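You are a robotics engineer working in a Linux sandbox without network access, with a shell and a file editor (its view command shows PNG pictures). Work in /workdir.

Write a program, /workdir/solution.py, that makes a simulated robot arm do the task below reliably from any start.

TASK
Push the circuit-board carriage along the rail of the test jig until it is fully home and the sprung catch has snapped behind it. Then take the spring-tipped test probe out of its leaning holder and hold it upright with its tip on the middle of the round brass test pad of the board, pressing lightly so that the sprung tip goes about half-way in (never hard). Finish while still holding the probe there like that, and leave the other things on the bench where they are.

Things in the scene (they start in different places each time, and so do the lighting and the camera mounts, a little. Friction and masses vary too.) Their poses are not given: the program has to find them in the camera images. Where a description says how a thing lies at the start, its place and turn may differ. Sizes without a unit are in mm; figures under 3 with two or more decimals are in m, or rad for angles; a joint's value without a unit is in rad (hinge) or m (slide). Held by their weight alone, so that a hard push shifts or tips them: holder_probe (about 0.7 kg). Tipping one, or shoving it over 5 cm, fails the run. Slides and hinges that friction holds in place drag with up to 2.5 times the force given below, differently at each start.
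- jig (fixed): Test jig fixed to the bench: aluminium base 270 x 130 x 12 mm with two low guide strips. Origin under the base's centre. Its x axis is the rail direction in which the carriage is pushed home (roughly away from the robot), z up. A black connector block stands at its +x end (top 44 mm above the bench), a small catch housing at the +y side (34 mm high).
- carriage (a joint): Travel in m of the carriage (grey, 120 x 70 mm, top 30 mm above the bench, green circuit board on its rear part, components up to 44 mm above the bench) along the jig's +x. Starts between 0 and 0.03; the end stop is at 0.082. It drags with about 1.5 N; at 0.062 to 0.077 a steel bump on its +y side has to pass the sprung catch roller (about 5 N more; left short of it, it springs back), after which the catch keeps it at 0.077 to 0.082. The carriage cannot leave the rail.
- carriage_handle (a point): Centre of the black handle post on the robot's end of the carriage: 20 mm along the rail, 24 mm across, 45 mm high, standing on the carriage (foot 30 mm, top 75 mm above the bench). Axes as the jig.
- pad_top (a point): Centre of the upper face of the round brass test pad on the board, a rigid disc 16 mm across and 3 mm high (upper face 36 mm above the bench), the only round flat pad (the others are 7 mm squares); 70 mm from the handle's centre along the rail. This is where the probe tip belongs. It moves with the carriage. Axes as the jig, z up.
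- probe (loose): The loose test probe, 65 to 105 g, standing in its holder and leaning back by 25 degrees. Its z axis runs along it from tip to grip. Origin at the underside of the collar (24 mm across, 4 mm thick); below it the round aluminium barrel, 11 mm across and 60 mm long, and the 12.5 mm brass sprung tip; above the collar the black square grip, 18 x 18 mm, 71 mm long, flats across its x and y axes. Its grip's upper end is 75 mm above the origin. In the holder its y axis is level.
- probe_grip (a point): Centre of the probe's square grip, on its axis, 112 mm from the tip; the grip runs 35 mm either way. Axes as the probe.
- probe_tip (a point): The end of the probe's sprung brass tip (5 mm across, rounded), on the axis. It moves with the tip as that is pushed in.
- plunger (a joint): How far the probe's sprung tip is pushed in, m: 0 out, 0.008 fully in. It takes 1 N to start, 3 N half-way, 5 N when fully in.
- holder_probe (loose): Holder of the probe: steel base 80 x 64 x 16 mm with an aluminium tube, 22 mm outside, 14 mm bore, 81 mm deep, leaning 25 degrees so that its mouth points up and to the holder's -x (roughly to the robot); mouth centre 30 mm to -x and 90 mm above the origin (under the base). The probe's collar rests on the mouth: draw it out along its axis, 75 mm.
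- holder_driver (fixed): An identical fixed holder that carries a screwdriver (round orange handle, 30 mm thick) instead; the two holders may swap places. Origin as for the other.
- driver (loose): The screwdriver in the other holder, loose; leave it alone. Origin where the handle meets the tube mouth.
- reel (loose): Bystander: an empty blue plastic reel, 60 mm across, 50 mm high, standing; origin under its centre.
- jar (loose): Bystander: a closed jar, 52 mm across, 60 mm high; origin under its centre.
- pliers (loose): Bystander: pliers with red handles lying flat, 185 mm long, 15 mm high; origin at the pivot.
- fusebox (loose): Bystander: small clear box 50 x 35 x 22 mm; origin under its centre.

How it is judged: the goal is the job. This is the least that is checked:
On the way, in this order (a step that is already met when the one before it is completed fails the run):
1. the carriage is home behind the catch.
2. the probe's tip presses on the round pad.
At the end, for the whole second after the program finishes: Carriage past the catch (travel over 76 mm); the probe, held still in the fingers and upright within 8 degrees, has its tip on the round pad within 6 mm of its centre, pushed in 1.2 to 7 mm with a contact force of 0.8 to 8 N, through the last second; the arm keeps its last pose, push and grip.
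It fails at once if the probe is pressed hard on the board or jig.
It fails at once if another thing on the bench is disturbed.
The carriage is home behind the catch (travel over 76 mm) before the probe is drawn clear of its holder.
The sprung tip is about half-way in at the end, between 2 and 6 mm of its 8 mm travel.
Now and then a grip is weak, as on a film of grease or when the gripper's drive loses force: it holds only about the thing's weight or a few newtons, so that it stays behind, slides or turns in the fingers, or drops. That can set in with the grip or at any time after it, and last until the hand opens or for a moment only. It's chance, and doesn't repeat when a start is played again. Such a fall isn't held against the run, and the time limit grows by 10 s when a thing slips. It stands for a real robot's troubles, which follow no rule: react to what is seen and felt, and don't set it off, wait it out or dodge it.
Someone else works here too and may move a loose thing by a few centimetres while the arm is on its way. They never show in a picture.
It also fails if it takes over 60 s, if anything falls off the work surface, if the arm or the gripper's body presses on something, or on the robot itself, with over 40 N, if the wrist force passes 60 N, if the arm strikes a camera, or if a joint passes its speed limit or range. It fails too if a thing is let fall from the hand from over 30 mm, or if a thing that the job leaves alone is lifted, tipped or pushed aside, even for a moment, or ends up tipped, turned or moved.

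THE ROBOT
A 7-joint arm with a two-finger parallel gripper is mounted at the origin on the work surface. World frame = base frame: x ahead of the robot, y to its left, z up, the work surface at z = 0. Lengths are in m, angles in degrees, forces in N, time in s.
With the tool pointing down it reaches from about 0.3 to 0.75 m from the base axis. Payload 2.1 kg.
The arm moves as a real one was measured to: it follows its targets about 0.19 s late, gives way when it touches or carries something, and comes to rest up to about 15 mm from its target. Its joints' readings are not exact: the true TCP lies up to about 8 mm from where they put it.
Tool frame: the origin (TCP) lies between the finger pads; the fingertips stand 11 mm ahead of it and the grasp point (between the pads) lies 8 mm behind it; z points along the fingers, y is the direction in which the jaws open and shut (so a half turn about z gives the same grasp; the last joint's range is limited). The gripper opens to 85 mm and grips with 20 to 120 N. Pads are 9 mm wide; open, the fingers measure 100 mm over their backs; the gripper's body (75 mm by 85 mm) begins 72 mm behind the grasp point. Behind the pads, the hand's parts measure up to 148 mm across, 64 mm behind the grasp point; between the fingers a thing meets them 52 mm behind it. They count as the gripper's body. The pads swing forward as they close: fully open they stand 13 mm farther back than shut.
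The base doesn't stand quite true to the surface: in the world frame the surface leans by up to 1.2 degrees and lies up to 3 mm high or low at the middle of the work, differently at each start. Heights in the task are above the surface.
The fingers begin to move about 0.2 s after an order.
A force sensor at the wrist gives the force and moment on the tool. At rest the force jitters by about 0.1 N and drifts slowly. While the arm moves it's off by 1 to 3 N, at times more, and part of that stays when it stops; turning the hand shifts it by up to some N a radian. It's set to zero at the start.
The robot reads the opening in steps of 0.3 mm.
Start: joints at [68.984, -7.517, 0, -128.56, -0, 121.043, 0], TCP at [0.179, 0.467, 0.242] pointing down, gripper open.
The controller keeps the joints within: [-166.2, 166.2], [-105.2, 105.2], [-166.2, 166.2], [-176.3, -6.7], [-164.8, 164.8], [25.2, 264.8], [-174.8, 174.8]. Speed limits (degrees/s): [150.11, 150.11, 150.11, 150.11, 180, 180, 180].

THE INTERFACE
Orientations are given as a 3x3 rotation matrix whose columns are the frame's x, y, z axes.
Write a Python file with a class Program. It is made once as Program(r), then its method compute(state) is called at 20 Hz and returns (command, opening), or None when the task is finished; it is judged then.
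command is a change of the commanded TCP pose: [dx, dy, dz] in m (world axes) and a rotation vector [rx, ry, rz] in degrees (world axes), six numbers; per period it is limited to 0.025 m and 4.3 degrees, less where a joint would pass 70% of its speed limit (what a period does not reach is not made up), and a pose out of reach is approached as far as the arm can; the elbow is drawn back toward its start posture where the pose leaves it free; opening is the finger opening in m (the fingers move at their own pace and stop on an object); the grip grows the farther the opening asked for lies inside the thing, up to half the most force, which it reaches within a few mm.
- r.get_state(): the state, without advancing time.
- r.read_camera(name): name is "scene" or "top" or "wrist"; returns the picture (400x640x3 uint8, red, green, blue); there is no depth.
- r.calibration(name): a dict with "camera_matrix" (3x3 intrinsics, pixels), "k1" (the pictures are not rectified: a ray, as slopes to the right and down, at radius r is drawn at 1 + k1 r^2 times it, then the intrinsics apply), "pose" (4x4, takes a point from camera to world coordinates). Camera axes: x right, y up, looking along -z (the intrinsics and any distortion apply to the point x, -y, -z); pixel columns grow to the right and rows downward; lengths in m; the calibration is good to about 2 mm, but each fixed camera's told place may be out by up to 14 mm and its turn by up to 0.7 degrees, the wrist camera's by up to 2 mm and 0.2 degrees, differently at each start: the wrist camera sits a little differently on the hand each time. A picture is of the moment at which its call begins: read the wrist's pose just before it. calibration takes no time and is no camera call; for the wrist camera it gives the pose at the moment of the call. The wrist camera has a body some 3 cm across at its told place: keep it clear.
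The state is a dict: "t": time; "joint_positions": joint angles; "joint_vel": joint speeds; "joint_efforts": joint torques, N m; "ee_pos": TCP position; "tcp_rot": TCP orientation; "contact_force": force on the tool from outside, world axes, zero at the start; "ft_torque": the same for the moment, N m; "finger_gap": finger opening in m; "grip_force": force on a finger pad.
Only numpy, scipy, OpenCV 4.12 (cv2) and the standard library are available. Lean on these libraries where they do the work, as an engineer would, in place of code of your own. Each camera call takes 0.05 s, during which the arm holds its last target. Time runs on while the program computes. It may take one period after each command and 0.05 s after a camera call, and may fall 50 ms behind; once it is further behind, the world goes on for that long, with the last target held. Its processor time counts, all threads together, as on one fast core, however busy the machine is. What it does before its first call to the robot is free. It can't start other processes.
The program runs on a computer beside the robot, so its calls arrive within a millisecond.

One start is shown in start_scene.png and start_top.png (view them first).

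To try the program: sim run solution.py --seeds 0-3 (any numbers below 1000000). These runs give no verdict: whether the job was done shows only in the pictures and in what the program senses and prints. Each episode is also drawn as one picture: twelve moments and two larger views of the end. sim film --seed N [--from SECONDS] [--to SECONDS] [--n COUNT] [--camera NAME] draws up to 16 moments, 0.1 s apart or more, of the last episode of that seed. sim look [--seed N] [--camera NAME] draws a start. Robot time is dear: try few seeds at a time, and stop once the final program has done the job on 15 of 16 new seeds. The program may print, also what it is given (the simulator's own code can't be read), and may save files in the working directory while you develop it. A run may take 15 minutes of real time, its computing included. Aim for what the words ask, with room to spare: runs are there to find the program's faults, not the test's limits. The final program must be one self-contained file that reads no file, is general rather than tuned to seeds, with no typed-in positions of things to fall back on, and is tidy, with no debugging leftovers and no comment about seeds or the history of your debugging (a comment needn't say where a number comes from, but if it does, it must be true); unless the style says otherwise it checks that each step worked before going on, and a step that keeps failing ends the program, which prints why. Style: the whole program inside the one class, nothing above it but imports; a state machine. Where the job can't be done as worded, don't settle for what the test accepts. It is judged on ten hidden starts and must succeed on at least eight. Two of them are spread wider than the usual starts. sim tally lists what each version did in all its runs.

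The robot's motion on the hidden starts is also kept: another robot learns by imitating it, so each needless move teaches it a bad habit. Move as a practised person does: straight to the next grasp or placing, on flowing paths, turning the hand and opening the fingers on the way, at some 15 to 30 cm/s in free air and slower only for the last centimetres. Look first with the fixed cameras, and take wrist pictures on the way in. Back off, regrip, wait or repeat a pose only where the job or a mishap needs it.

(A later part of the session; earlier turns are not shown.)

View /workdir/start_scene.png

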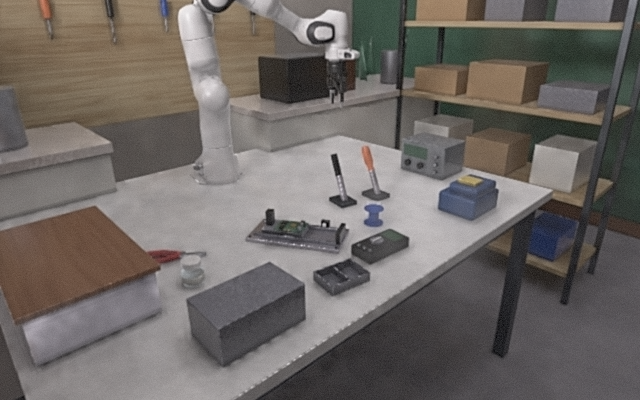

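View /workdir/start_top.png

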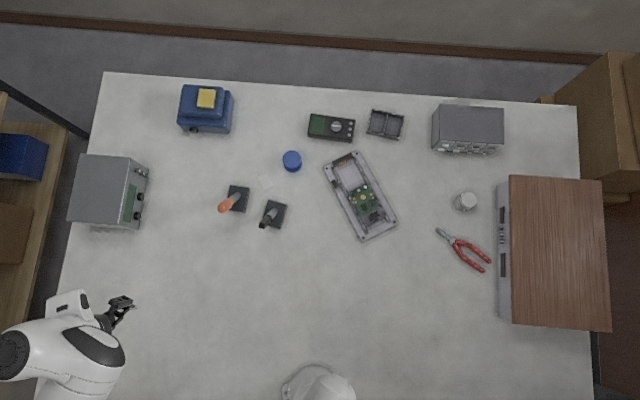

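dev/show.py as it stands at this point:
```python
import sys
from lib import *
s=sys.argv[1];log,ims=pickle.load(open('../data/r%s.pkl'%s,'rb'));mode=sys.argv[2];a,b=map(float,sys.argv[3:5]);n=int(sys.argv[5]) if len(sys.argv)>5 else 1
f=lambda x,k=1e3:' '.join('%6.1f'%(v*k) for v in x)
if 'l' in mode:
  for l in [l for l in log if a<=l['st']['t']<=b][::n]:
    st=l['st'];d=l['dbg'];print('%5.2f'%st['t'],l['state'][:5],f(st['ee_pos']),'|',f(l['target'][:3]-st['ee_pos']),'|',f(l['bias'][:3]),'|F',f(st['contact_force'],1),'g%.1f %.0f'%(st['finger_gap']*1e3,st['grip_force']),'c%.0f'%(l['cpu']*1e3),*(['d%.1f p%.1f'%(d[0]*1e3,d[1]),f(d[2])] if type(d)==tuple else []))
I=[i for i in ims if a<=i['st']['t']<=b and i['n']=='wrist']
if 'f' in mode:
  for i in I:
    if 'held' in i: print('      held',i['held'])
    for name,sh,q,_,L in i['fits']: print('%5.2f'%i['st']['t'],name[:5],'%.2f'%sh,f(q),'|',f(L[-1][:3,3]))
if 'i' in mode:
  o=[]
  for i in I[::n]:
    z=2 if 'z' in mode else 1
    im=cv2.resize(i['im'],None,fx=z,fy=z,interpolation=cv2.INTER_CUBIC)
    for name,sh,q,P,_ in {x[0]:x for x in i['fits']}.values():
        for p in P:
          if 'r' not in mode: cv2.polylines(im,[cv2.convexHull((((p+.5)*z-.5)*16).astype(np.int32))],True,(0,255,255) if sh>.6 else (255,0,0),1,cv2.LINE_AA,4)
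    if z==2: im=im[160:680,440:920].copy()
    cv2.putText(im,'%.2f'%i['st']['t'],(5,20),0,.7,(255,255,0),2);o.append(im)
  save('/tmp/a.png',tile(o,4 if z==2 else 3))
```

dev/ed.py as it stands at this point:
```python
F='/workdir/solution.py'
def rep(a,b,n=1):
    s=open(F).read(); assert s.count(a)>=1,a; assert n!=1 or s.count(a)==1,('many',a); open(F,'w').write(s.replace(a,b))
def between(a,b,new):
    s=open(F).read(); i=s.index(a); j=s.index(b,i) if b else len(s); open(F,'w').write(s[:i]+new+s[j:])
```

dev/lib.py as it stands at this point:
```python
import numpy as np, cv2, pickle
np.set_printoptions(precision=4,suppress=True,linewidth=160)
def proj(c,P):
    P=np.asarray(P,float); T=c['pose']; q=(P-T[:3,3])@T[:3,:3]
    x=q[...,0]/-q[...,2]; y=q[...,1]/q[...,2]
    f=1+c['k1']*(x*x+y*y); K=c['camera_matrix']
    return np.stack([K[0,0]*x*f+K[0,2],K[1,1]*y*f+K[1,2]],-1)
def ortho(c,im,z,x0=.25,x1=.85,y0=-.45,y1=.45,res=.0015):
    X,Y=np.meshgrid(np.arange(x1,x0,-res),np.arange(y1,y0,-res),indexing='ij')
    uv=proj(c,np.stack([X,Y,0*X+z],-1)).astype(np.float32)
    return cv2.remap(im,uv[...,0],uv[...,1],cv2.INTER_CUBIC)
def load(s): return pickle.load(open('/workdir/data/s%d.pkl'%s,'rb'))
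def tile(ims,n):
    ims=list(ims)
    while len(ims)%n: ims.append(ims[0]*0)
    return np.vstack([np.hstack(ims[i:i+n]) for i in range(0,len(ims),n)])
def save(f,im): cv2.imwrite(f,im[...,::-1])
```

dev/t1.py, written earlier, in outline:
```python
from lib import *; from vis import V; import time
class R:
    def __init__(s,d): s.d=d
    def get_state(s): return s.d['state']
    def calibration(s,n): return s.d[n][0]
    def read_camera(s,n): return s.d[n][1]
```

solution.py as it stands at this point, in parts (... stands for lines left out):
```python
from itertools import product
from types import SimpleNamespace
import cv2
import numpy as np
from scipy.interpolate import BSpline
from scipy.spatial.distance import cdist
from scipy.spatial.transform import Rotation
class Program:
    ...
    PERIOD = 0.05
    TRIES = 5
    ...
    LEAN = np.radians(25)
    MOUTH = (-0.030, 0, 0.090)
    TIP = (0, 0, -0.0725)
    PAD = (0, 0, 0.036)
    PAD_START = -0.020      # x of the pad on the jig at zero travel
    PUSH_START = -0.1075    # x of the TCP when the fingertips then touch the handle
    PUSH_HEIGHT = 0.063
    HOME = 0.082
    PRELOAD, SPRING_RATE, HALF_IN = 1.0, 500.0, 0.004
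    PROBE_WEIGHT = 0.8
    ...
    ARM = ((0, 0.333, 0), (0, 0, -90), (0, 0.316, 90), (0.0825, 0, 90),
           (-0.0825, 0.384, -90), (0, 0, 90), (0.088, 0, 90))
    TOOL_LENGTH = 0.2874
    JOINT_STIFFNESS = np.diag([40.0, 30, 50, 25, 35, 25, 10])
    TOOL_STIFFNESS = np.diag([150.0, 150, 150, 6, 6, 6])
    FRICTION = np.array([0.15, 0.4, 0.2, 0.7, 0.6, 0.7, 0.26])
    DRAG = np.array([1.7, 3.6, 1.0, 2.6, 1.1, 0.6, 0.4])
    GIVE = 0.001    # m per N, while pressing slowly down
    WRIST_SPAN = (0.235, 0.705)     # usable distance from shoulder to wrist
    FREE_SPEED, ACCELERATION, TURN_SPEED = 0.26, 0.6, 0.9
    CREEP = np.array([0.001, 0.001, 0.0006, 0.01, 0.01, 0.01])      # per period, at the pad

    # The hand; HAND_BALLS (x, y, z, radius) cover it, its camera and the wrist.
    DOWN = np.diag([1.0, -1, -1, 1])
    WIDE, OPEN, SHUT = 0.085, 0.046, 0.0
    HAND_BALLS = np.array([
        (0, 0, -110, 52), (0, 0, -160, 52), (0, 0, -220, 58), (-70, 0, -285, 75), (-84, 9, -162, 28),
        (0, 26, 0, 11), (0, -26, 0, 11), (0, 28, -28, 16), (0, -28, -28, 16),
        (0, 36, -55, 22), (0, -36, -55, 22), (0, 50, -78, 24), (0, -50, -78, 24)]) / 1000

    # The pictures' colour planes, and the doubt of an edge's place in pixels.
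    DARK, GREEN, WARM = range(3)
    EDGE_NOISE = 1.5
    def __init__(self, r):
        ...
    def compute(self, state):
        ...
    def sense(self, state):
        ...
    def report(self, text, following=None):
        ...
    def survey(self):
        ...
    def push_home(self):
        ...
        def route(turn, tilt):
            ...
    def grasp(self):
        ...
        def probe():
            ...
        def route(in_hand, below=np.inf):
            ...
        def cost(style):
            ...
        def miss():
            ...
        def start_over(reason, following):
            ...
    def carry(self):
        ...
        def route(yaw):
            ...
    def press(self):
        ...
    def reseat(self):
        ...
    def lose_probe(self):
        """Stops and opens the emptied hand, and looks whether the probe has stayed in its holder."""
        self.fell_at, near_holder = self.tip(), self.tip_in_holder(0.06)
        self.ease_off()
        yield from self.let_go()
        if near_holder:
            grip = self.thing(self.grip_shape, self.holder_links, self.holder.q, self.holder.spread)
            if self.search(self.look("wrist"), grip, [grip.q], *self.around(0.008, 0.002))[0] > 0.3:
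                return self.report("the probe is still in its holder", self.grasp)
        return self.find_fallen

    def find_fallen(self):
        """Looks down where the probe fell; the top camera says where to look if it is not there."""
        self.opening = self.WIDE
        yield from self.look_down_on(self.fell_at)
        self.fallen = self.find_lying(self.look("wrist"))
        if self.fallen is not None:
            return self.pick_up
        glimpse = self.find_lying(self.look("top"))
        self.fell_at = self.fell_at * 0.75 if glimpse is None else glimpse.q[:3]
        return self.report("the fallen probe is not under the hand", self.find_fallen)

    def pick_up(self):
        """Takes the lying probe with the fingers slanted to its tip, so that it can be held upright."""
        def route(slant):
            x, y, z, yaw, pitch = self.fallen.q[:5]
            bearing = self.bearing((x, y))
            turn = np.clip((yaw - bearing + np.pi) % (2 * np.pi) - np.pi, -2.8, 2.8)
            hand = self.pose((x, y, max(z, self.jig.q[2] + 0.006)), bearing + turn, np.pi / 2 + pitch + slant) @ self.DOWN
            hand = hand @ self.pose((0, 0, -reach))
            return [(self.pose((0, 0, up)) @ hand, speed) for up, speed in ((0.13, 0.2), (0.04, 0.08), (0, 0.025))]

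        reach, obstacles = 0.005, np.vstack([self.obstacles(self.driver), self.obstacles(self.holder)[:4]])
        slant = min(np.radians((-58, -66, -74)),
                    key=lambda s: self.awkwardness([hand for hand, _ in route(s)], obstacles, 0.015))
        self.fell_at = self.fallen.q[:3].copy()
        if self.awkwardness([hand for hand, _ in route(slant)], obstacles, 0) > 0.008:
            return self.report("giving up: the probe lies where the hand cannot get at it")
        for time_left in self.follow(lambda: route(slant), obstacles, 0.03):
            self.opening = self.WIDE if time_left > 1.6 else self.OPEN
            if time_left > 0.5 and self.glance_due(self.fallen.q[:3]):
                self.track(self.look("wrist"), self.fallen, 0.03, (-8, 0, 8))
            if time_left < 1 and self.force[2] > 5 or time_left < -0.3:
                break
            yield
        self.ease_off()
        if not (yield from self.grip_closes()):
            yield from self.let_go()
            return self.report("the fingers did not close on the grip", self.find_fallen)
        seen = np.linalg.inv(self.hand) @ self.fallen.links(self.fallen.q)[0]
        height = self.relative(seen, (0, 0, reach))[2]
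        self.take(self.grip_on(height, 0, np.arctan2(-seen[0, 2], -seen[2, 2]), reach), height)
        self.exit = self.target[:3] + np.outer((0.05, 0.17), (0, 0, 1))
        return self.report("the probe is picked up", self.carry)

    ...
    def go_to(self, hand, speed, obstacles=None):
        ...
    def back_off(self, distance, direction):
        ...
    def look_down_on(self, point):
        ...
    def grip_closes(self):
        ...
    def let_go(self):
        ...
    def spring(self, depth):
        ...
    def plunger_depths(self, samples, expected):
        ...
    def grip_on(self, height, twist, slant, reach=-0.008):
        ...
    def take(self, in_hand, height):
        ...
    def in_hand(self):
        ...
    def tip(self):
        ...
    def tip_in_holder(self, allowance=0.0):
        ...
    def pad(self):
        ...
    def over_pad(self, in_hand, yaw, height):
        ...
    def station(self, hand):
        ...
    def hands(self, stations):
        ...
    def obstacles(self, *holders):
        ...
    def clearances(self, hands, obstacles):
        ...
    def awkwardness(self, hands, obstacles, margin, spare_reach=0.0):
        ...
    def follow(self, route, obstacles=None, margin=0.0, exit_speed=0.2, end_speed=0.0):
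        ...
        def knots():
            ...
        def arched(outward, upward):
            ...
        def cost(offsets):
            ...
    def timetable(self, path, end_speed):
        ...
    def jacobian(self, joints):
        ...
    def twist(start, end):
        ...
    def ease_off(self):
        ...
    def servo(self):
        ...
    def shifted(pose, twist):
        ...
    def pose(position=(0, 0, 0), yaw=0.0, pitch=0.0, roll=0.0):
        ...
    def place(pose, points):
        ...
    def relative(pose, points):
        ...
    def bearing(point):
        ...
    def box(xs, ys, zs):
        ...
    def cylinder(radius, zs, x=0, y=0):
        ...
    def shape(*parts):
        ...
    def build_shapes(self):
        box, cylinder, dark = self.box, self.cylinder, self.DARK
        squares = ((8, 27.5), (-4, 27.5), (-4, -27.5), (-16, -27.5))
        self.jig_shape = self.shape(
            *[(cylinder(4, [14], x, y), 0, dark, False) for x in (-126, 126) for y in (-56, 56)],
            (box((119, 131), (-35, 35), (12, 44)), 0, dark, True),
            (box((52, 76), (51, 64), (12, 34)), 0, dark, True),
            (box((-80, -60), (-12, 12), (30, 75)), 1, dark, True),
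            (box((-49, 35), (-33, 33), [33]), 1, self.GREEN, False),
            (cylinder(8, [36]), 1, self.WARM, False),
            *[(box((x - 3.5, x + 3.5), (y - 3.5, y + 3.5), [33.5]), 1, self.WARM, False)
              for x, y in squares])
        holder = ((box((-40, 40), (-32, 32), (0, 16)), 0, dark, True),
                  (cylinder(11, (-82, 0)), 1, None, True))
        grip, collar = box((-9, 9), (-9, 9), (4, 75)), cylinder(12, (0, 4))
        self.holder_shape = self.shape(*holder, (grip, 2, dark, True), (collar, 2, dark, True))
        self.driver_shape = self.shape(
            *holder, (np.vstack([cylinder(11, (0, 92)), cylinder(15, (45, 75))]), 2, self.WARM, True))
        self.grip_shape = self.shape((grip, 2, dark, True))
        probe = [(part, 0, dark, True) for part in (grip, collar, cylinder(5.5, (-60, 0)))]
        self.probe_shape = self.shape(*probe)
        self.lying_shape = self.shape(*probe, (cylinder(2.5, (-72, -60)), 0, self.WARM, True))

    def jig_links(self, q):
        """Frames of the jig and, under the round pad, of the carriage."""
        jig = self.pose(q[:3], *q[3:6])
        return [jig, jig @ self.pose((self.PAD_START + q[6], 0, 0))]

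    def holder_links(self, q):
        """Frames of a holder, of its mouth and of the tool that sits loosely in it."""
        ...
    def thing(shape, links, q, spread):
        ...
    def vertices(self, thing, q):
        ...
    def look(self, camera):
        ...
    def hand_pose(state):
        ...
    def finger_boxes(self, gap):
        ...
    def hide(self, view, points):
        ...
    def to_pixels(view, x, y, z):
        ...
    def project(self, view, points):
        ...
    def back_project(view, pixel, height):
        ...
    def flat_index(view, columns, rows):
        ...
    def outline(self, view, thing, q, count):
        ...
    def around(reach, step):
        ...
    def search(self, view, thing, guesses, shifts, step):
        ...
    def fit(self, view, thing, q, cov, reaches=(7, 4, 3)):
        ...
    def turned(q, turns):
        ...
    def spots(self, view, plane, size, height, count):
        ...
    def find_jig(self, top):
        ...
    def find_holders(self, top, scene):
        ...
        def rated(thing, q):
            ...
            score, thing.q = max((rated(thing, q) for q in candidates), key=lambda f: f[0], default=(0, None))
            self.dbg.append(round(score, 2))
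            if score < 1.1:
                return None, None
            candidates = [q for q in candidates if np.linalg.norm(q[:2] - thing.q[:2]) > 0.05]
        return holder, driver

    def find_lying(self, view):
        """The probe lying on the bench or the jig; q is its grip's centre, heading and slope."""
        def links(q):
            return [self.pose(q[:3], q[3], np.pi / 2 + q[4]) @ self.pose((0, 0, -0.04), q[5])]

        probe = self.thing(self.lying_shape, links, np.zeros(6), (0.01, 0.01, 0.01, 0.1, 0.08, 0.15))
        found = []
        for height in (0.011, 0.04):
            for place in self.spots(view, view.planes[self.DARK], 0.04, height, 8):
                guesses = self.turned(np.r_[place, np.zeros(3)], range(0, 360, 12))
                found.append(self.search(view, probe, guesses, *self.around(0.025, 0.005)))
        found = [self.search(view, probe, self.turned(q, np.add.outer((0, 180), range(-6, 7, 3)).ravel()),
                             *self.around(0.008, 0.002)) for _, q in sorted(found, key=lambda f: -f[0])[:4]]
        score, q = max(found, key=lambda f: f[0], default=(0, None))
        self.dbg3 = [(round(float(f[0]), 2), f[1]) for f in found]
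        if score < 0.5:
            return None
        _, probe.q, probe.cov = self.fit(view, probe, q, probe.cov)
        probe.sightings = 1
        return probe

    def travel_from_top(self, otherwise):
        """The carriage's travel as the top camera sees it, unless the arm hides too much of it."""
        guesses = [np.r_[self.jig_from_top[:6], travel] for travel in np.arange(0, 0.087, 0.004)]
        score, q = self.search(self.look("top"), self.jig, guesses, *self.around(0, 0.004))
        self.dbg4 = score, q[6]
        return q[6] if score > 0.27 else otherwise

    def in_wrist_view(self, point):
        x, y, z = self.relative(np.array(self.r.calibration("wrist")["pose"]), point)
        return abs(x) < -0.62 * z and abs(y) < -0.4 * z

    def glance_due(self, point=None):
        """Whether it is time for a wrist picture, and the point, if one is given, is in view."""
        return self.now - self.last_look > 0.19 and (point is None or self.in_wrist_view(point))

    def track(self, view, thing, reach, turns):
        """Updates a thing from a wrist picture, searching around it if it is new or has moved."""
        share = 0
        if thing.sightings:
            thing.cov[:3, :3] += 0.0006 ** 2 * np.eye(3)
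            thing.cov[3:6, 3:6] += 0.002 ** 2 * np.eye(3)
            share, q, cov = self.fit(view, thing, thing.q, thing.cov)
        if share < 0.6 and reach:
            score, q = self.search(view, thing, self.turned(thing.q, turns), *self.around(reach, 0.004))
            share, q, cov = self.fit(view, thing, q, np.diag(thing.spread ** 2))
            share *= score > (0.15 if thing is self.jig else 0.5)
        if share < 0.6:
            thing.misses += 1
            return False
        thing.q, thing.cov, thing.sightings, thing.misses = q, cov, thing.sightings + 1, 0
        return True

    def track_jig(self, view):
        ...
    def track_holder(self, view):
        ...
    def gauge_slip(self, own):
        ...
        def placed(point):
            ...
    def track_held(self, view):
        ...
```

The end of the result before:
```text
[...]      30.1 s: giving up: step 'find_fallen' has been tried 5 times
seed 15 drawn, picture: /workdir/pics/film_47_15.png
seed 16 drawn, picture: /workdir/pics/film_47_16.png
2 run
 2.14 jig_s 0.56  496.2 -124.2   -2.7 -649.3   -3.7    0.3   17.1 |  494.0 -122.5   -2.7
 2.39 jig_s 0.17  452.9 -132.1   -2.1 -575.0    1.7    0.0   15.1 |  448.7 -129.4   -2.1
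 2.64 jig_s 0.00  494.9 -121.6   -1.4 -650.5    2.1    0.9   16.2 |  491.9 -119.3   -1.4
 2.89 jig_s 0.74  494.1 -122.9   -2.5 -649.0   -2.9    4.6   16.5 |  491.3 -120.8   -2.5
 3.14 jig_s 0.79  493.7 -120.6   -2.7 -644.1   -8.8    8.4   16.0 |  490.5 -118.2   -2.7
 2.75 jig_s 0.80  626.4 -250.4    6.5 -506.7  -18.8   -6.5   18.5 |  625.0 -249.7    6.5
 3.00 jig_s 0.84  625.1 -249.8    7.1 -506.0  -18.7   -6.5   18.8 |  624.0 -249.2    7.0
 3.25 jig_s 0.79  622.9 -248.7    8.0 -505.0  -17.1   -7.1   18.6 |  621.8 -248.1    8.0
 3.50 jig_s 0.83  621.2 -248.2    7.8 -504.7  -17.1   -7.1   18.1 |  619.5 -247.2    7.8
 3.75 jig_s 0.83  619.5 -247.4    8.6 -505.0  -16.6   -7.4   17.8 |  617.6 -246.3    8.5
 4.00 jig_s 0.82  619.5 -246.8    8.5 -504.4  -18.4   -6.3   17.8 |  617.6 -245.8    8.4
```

```bash
cd /workdir/dev; python3 show.py 16 if 14 31 2
```

View /workdir/pics/film_47_15.png

View /tmp/a.png

```text
19.88 lying 0.60  595.2 -194.9   45.6 4132.7  -39.0   52.1 |  617.1 -161.4   44.0
20.29 lying 0.62  595.2 -194.3   46.7 4129.3  -52.7   61.3 |  617.2 -161.0   44.6
20.54 lying 0.57  595.1 -194.1   47.4 4127.6  -58.2   67.9 |  617.2 -160.8   45.1
20.54 lying 0.53  595.4 -190.0   55.3 4121.2  -75.4  111.0 |  617.7 -156.9   52.2
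20.79 lying 0.55  595.3 -194.3   47.5 4126.7  -59.1   67.3 |  617.3 -161.0   45.1
20.79 lying 0.53  595.5 -191.8   52.4 4121.3  -76.0   94.6 |  617.7 -158.7   49.3
21.04 lying 0.61  595.4 -193.9   48.5 4128.4  -59.8   67.4 |  617.4 -160.6   46.1
21.29 lying 0.44  595.9 -194.2   49.3 4121.4  -79.7   71.5 |  618.1 -161.1   46.1
21.29 lying 0.56  590.1 -203.5   49.5 4116.8  -62.4   63.9 |  612.4 -170.4   47.0
21.54 lying 0.21  596.2 -194.6   47.6 4119.7  -87.0   67.0 |  618.5 -161.6   44.1
21.54 lying 0.37  589.8 -223.6   43.6 4190.3  -99.2   66.8 |  609.7 -189.1   39.6
21.79 lying 0.28  596.1 -195.4   46.8 4119.9  -88.0   63.3 |  618.3 -162.4   43.3
21.79 lying 0.39  597.2 -214.4   45.1 4223.8  -72.3  140.1 |  615.9 -179.2   42.2
22.04 lying 0.35  595.1 -196.2   46.2 4118.2  -93.6   62.4 |  617.4 -163.2   42.5
22.04 lying 0.49  583.3 -217.7   50.5 4103.4  -80.8 -237.1 |  606.1 -185.0   47.3
22.29 lying 0.32  593.8 -198.4   45.2 4109.1 -119.7   64.6 |  616.3 -165.7   40.4
22.29 lying 0.60  581.2 -220.6   60.0 4115.1  -76.8  396.6 |  603.7 -187.6   57.0
22.54 lying 0.33  597.2 -191.2   49.2 4124.6  -77.2   75.7 |  619.3 -158.0   46.1
22.54 lying 0.63  582.1 -220.5   37.7 4109.0 -114.5  468.1 |  604.7 -187.8   33.1
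22.79 lying 0.65  581.1 -220.2   35.4 4111.5 -133.1  488.4 |  603.5 -187.5   30.1
23.04 lying 0.58  581.0 -219.5   35.5 4109.3 -143.8  481.0 |  603.5 -186.9   29.7
23.04 lying 0.49  567.7 -239.5   32.5 4102.0 -136.4  498.5 |  590.5 -207.0   27.0
23.29 lying 0.59  580.9 -219.4   34.7 4112.7 -121.1  510.2 |  603.3 -186.6   29.9
23.29 lying 0.52  568.5 -238.0   38.0 4101.1 -111.2  522.3 |  591.4 -205.5   33.6
23.54 lying 0.37  581.0 -218.8   35.5 4112.9 -138.2  501.9 |  603.4 -186.1   30.0
23.54 lying 0.40  566.8 -241.0   24.2 4101.0  -71.6  626.3 |  589.7 -208.3   21.4
```

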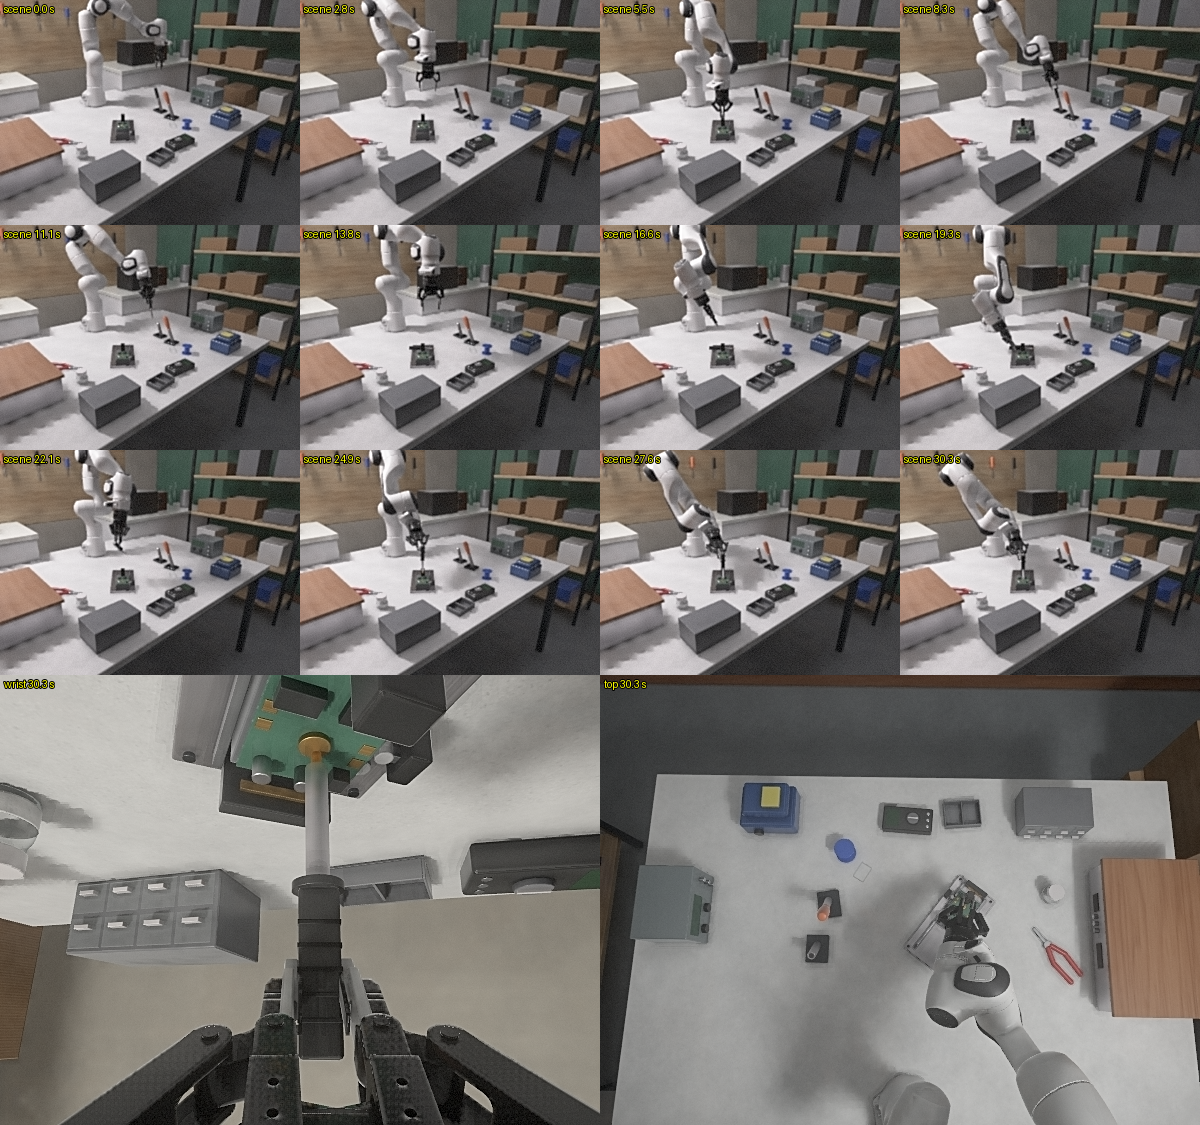

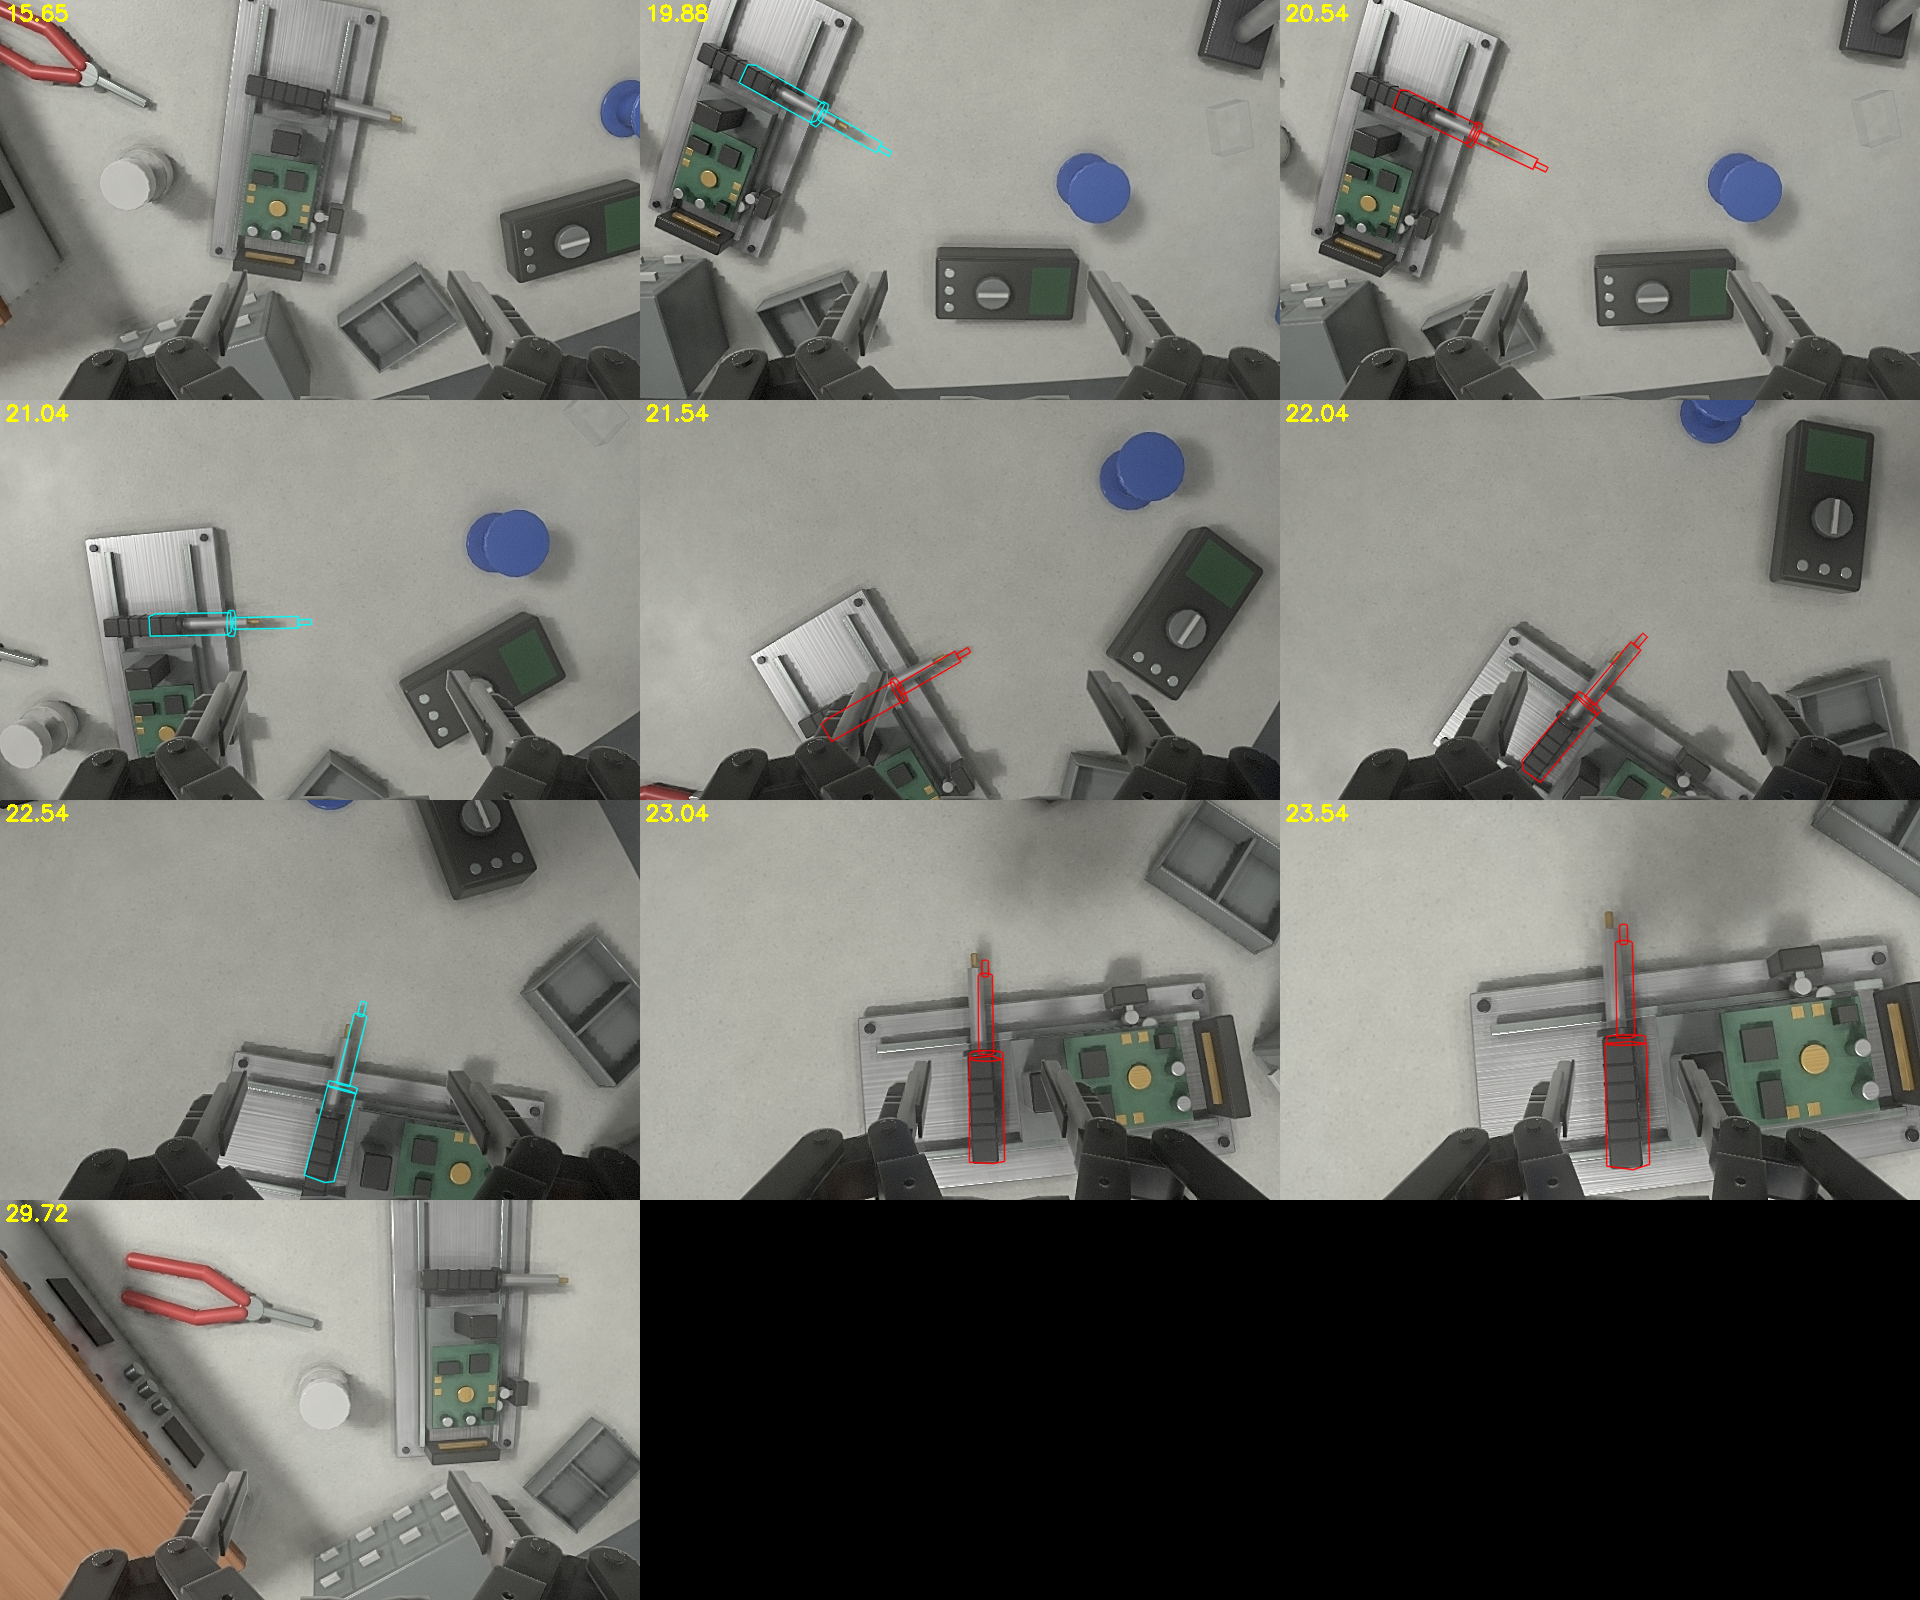

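```bash
cd /workdir/dev; mkdir -p ../data/drop; cp ../data/r15.pkl ../data/r16.pkl ../data/drop; python3 - <<'E'
from ed import *
between("        probe = self.thing(self.lying_shape","    def travel_from_top",'''        def sample(plane, points):
            return plane.ravel()[self.flat_index(view, *self.project(view, points).T)]

        def at(plane, along, across=0.0):
            return sample(plane, centres + along * axes + across * np.cross((0, 0, 1), axes))

        dark, green, warm = view.planes
        black = (dark - green - warm) * (1 - view.hidden)
        size = round(0.014 * view.matrix[0, 0] / view.pose[2, 3])
        brass = cv2.dilate(cv2.morphologyEx(warm, cv2.MORPH_TOPHAT, np.ones((size, size))), np.ones((size, size)))
        places = np.mgrid[0.2:0.85:0.005, -0.6:0.6:0.005, 0.011:0.05:0.025].reshape(3, -1).T
        places = places[(sample(black, places) > 1.4) & (np.hypot(*places.T[:2]) < 0.85)]
        yaws = np.tile(np.radians(np.arange(0, 360, 5)), len(places))
        centres, axes = np.repeat(places, 72, axis=0), np.c_[np.cos(yaws), np.sin(yaws), 0 * yaws]
        for along in (0.028, -0.028, 0.014, -0.014):
            kept = at(black, along) > 1.4
            centres, axes, yaws = centres[kept], axes[kept], yaws[kept]
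        grip = np.mean([at(black, along) for along in (-0.02, 0, 0.02)], axis=0)
        around = [*product((-0.024, -0.008, 0.008, 0.024), (-0.015, 0.015)), (0.044, 0), (-0.052, 0), (-0.07, 0), (-0.09, 0)]
        scores = np.mean([np.clip(grip - at(dark, *point), -1, 1) for point in around], axis=0)
        scores += 0.5 * np.minimum(at(brass, -0.106) / 0.6, 1)
        self.dbg3 = scores, centres, yaws
        if scores.max(initial=0) < least:
            return None
        best = scores.argmax()
        probe = self.thing(self.lying_shape, links, np.r_[centres[best], yaws[best], 0, 0],
                           (0.01, 0.01, 0.012, 0.1, 0.08, 0.1))
        _, probe.q, probe.cov = self.fit(view, probe, probe.q, probe.cov)
        probe.sightings = 1
        return probe

''')
rep("def find_lying(self, view):\n        \"\"\"The probe lying on the bench or the jig; q is its grip's centre, heading and slope.\"\"\"","def find_lying(self, view, least):\n        \"\"\"The lying probe: a black bar in line with a brass speck. q is about the grip's centre.\"\"\"")
rep('self.find_lying(self.look("wrist"))','self.find_lying(self.look("wrist"), 0.9)');rep('self.find_lying(self.look("top"))','self.find_lying(self.look("top"), 0.7)')
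between("        probe = [(part, 0","\n    def jig_links",'''        black, barrel = ((grip, 0, dark, True), (collar, 0, dark, True)), cylinder(5.5, (-60, 0))
        self.probe_shape = self.shape(*black, (barrel, 0, dark, True))
        self.lying_shape = self.shape(*black, (barrel, 0, None, True),
                                      (cylinder(2.5, (-72, -60)), 0, self.WARM, True))
''')
rep("self.fallen, 0.03, (-8, 0, 8))","self.fallen)");rep("def track(self, view, thing, reach, turns):","def track(self, view, thing, reach=0, turns=()):")
rep("self.WIDE if time_left > 1.6 else self.OPEN","self.WIDE if time_left > 1.8 else self.NARROW");rep("WIDE, OPEN, SHUT = 0.085, 0.046, 0.0","WIDE, OPEN, NARROW, SHUT = 0.085, 0.046, 0.033, 0.0")
E
cat > t4.py <<'E'
import sys,time,glob;sys.path.insert(0,'..')
from lib import *; from t1 import R; from solution import Program
for fn in sorted(glob.glob('../data/drop/*.pkl')):
    log,ims=pickle.load(open(fn,'rb'));st={round(l['st']['t'],2):l['state'] for l in log};print(fn);th=None
    t0=min(l['now'] for l in log if l['state']=='find_fallen')
    for k,i in enumerate(ims):
        if i['st']['grip_force']>30 or i['n']=='scene' or (i['st']['t']<t0 and k%4): continue
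        p=Program(R({'state':i['st'],i['n']:(i['c'],i['im'])}));v=p.look(i['n']);t=time.time();f=p.find_lying(v,.0);t=time.time()-t
        if f is None: continue
        sc,c,y=p.dbg3;b=sc.argmax();other=sc[(np.linalg.norm(c-c[b],axis=1)>.04)|(np.cos(y-y[b])<0)].max(initial=0)
        ok=None
        if i['n']=='wrist' and i['st']['t']>t0:
            if th is None: th=f
            else: ok=p.track(v,th)
        print('%.2f'%i['st']['t'],i['n'],'%.2f %.2f'%(sc[b],other),(f.q[:4]*1e3).round(),'%.2f'%t,ok,th and (th.q*1e3).round())
E
python3 t4.py; python3 show.py 15 l 17.5 29 5
```

```text
../data/drop/r15.pkl
0.00 top 1.29 1.13 [ 384.  292.   36. 3004.] 0.10 None None
2.64 wrist 1.22 1.21 [ 542.  255.    9. 3378.] 0.02 None None
7.14 wrist 1.21 1.15 [ 535.  257.   33. 3269.] 0.04 None None
8.14 wrist 1.18 1.14 [ 595.  246.   12. 2521.] 0.05 None None
9.09 top 1.25 1.20 [ 409.  248.   16. 3183.] 0.12 None None
12.29 wrist 1.40 1.27 [ 423. -122.    4. 2489.] 0.02 None None
14.04 wrist 1.50 1.31 [ 425. -129.   27. 4047.] 0.03 None [ 425. -129.   27. 4047.   -7.   19.]
14.47 wrist 1.50 1.31 [ 425. -128.   26. 4046.] 0.03 True [ 425. -128.   27. 4046.   -5.   18.]
14.72 wrist 1.50 1.37 [ 423. -127.   28. 4040.] 0.03 True [ 424. -128.   27. 4046.   -3.   23.]
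14.97 wrist 1.50 1.31 [ 422. -127.   25. 4031.] 0.03 True [ 423. -127.   27. 4045.   -7.   24.]
15.22 wrist 1.50 1.34 [ 422. -127.   27. 4038.] 0.02 True [ 423. -127.   27. 4045.   -7.   24.]
15.47 wrist 1.50 1.35 [ 422. -127.   26. 4034.] 0.02 True [ 422. -127.   27. 4044.   -9.   24.]
15.72 wrist 1.50 1.27 [ 422. -127.   26. 4033.] 0.02 True [ 422. -127.   27. 4041.  -11.   24.]
15.97 wrist 1.50 1.40 [ 421. -127.   26. 4035.] 0.01 True [ 422. -127.   27. 4040.  -12.   20.]
16.22 wrist 1.50 1.40 [ 421. -127.   26. 4035.] 0.01 True [ 421. -127.   26. 4039.  -10.   18.]
16.47 wrist 1.48 1.39 [ 421. -126.   28. 4033.] 0.01 True [ 421. -126.   26. 4038.  -12.   18.]
16.72 wrist 1.49 1.40 [ 421. -126.   27. 4036.] 0.02 True [ 421. -126.   26. 4037.  -12.   18.]
16.97 wrist 1.45 1.26 [ 421. -125.   25. 4043.] 0.02 True [ 421. -125.   26. 4040.  -16.   18.]
17.22 wrist 1.46 1.31 [ 432. -114.   -2. 4049.] 0.02 True [ 421. -125.   26. 4044.  -19.   17.]
17.47 wrist 1.49 1.30 [ 422. -124.   25. 4052.] 0.02 True [ 422. -124.   25. 4047.  -18.   17.]
17.72 wrist 1.48 1.18 [ 421. -124.   28. 4049.] 0.02 True [ 422. -124.   26. 4049.  -17.   16.]
../data/drop/r16.pkl
0.00 top 1.41 1.36 [ 392. -551.   31.  113.] 0.08 None None
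3.25 wrist 1.15 1.07 [ 532. -224.   29. 3136.] 0.03 None None
8.05 wrist 1.17 1.11 [ 688. -362.    5. 2626.] 0.06 None None
9.05 wrist 1.16 0.94 [428. 244.   8. 478.] 0.03 None None
10.05 wrist 0.90 0.88 [ 580.  239.   31. 3646.] 0.02 None None
15.65 wrist 1.45 1.42 [ 571. -237.   41. 4165.] 0.05 None [ 571. -237.   41. 4165.  -76. -281.]
16.02 top 1.39 1.35 [ 392. -551.   31.  135.] 0.14 None [ 571. -237.   41. 4165.  -76. -281.]
17.74 wrist 1.48 1.44 [ 570. -238.   36. 4154.] 0.03 True [ 571. -237.   39. 4164.  -59. -212.]
18.11 top 1.38 1.38 [ 554. -551.   37. 2953.] 0.12 None [ 571. -237.   39. 4164.  -59. -212.]
19.88 wrist 1.47 1.34 [ 571. -240.   32. 4148.] 0.04 True [ 571. -237.   37. 4161.  -28. -121.]
20.29 wrist 1.45 1.31 [ 571. -237.   37. 4158.] 0.03 True [ 571. -237.   37. 4159.  -28.  -72.]
20.54 wrist 1.47 1.35 [ 571. -240.   32. 4150.] 0.03 True [ 571. -237.   37. 4159.  -27.  -45.]
20.79 wrist 1.49 1.44 [ 571. -241.   31. 4152.] 0.03 True [ 571. -237.   37. 4158.  -28.  -27.]
21.04 wrist 1.48 1.28 [ 571. -242.   31. 4151.] 0.02 True [ 571. -238.   37. 4158.  -29.  -13.]
21.29 wrist 1.47 1.31 [ 570. -241.   33. 4150.] 0.02 True [ 571. -238.   37. 4158.  -29.   -4.]
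21.54 wrist 1.27 1.13 [ 700. -235.    4. 5386.] 0.02 True [ 571. -238.   37. 4158.  -28.   -4.]
21.79 wrist 1.25 1.11 [ 699. -234.   -7. 5412.] 0.03 True [ 570. -238.   37. 4158.  -27.   -2.]
22.04 wrist 1.27 1.22 [ 698. -232.   -8. 5417.] 0.03 True [ 569. -238.   37. 4158.  -28.   -0.]
22.29 wrist 1.35 1.03 [ 575. -231.   41. 4173.] 0.03 True [ 568. -238.   37. 4155.  -32.    0.]
22.54 wrist 1.39 1.15 [ 571. -237.   29. 4171.] 0.03 True [ 567. -238.   37. 4154.  -36.   -2.]
22.79 wrist 1.38 1.28 [ 565. -242.   53. 4169.] 0.02 True [ 566. -237.   37. 4152.  -40.   -1.]
23.04 wrist 1.37 1.24 [ 568. -237.   41. 4164.] 0.02 True [ 566. -237.   37. 4152.  -41.    1.]
23.29 wrist 1.42 1.18 [ 572. -230.   47. 4144.] 0.02 True [ 566. -236.   37. 4152.  -43.    1.]
23.54 wrist 1.43 1.28 [ 575. -225.   50. 4149.] 0.01 True [ 566. -236.   37. 4153.  -46.    0.]
27.39 wrist 1.41 1.36 [ 571. -237.   35. 4167.] 0.05 True [ 569. -236.   38. 4152.  -48.    6.]
27.76 top 1.39 1.38 [ 523. -548.   33. 2918.] 0.14 None [ 569. -236.   38. 4152.  -48.    6.]
29.72 wrist 1.40 1.38 [ 573. -230.   22. 4166.] 0.05 True [ 567. -236.   38. 4152.  -51.    8.]
30.09 top 1.42 1.38 [ 392. -552.   34.  203.] 0.12 None [ 567. -236.   38. 4152.  -51.    8.]
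17.57 pick_  419.4 -126.6   72.8 |    0.3   -0.1  -16.3 |    1.8   -0.3    3.6 |F    0.3   -1.1   -0.9 g46.1 0 c0
17.87 pick_  420.4 -124.7   52.0 |   -0.4   -1.4  -10.9 |    1.5   -1.2    3.5 |F   -1.2    0.7   -0.8 g46.1 0 c0
18.12 pick_  420.0 -125.9   40.4 |    0.1   -0.1   -8.0 |    1.4   -1.7    3.5 |F   -0.4   -0.6    0.4 g46.1 0 c0
18.37 pick_  419.8 -126.0   32.4 |    0.3    0.1   -2.7 |    1.6   -1.6    3.4 |F   -0.0   -0.3    0.3 g46.1 0 c0
18.62 pick_  420.0 -126.1   30.2 |    0.0    0.0    0.0 |    0.0    0.0    0.0 |F   -0.4   -0.0    0.3 g46.1 0 c0
18.87 pick_  420.5 -125.7   30.3 |   -0.4   -0.4   -0.1 |   -0.2   -0.1   -0.1 |F   -0.5   -0.2    0.3 g40.2 0 c0
19.12 carry  420.8 -125.2   30.6 |   -0.8   -0.9    1.2 |   -0.7   -0.7   -0.3 |F   -0.4    0.2    1.2 g14.9 61 c52
19.47 carry  418.5 -127.5   36.0 |    1.6    1.4   28.0 |   -0.6   -0.8   -0.1 |F    0.3   -0.4   -1.7 g14.9 61 c0
19.77 carry  421.1 -127.9   70.3 |   -1.1    1.8   26.8 |   -0.6   -0.0    0.2 |F   -0.9   -0.0    0.4 g14.9 61 c0
20.07 carry  420.5 -127.2  104.9 |   -0.5    1.1   25.2 |   -0.8    0.6    0.2 |F   -0.4    0.0   -1.0 g14.9 61 c0
20.37 carry  420.5 -126.3  137.1 |   -0.2    0.1   20.0 |   -0.8    0.7    0.1 |F   -0.7    0.3   -0.7 g14.9 61 c31
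20.72 carry  421.9 -125.8  171.0 |    3.8   -1.7   25.5 |   -1.0    0.4    0.0 |F   -0.7   -0.0   -0.2 g14.9 61 c1
21.02 carry  427.8 -128.0  202.5 |    8.2   -2.1    2.4 |   -0.9    0.4   -0.2 |F    0.8    0.6    1.1 g14.9 61 c1
21.32 carry  438.0 -129.4  206.6 |    9.1   -3.7    1.5 |   -0.2    0.0   -2.2 |F   -0.9   -0.9   -0.2 g14.9 61 c0
21.62 carry  449.2 -132.5  205.2 |    9.8   -3.8    6.4 |   -0.6   -0.1   -0.2 |F    0.3   -0.6   -0.5 g14.9 61 c37
21.97 carry  464.3 -138.1  209.8 |    9.2   -2.1    6.1 |   -0.8    0.8    2.1 |F    0.2   -0.1   -0.7 g14.9 61 c0
22.27 carry  475.1 -141.4  215.4 |   11.4   -2.4    4.5 |   -1.2    0.7    3.2 |F   -0.1   -0.6    0.3 g14.9 61 c2
22.57 carry  487.4 -142.8  218.9 |   12.3   -4.3    4.8 |   -1.0    0.9    3.8 |F    1.2   -1.2   -0.0 g14.9 61 c1
22.87 carry  498.8 -148.0  223.0 |   14.7   -2.3    4.5 |   -0.6    0.4    4.3 |F   -0.0    0.0   -1.0 g14.9 61 c30
23.22 carry  508.8 -152.5  227.7 |   22.3   -2.3    3.3 |    3.3    1.4    5.3 |F    0.1    1.6   -0.6 g14.9 61 c2
23.52 carry  510.4 -152.0  229.4 |   27.2   -4.6  -30.0 |   13.0    0.7    5.6 |F    0.1    0.2   -0.8 g14.9 61 c2
23.82 carry  511.4 -149.8  225.7 |   26.2   -6.8  -51.2 |   23.2   -1.5   -1.1 |F   -0.0   -0.2   -0.1 g14.9 61 c0
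24.12 carry  516.1 -152.0  215.6 |   21.4   -4.6  -53.3 |   39.0   -5.4  -28.4 |F    0.6    0.7    0.9 g14.9 61 c24
24.47 press  529.3 -154.3  197.8 |    8.2   -2.3  -39.1 |   47.9   -6.9  -55.2 |F    0.3   -0.2   -1.4 g14.9 61 c2
24.77 press  537.7 -157.6  197.0 |    0.2    1.0  -35.2 |   50.2   -7.4  -83.8 |F   -0.2    0.1   -1.1 g14.9 61 c2
25.07 press  545.0 -161.4  196.0 |   -7.1    5.3  -31.3 |   46.6   -4.7 -109.7 |F   -0.2   -0.2    0.6 g14.9 61 c2
25.37 press  540.5 -157.6  183.0 |   -2.6    1.4  -16.0 |   42.8   -2.2 -129.0 |F   -0.8   -0.4   -0.7 g14.9 61 c30
25.72 press  539.3 -157.5  176.9 |   -1.6    2.6  -10.2 |   41.4   -1.5 -138.9 |F    0.3   -1.5   -1.5 g14.9 61 c0
26.02 press  536.9 -152.3  171.7 |    0.7   -2.1   -8.0 |   42.2   -2.9 -143.3 |F    0.0    0.5    0.2 g14.9 61 c1
26.32 press  537.8 -154.2  167.1 |   -0.2   -0.2   -6.4 |   42.1   -3.1 -146.8 |F    0.1   -0.2   -0.0 g14.9 61 c0
26.62 press  537.9 -153.5  162.7 |   -0.3   -0.7   -5.0 |   41.8   -3.8 -149.0 |F   -0.4   -0.3   -0.1 g14.9 61 c39
26.97 press  537.5 -153.7  158.1 |    0.1   -0.4   -3.4 |   41.9   -4.2 -149.9 |F    0.2    0.1   -0.2 g14.9 61 c0
27.27 press  537.5 -153.6  154.7 |    0.0   -0.4   -3.0 |   42.0   -4.7 -150.4 |F   -0.3    0.2   -0.1 g14.9 61 c0
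27.57 press  537.3 -153.5  151.6 |   -0.0   -0.4   -2.9 |   42.1   -5.0 -150.7 |F   -0.2    0.4   -0.5 g14.9 61 c1
27.87 press  537.1 -153.4  148.6 |    0.1   -0.3   -2.9 |   42.3   -5.4 -150.8 |F   -0.2   -0.5   -0.2 g14.9 61 c28
28.22 press  538.1 -153.5  145.9 |   -0.8   -0.2   -1.6 |   41.9   -5.6 -151.4 |F   -0.7    0.0    1.2 g14.9 61 c0
28.52 press  538.4 -153.6  144.8 |   -1.2   -0.1   -0.8 |   41.0   -5.7 -151.8 |F   -0.6   -0.2    2.3 g14.9 61 c1
28.82 press  538.6 -153.4  144.5 |   -1.4   -0.3   -0.5 |   40.1   -5.9 -152.2 |F   -0.8   -0.3    2.4 g14.9 61 c1
```

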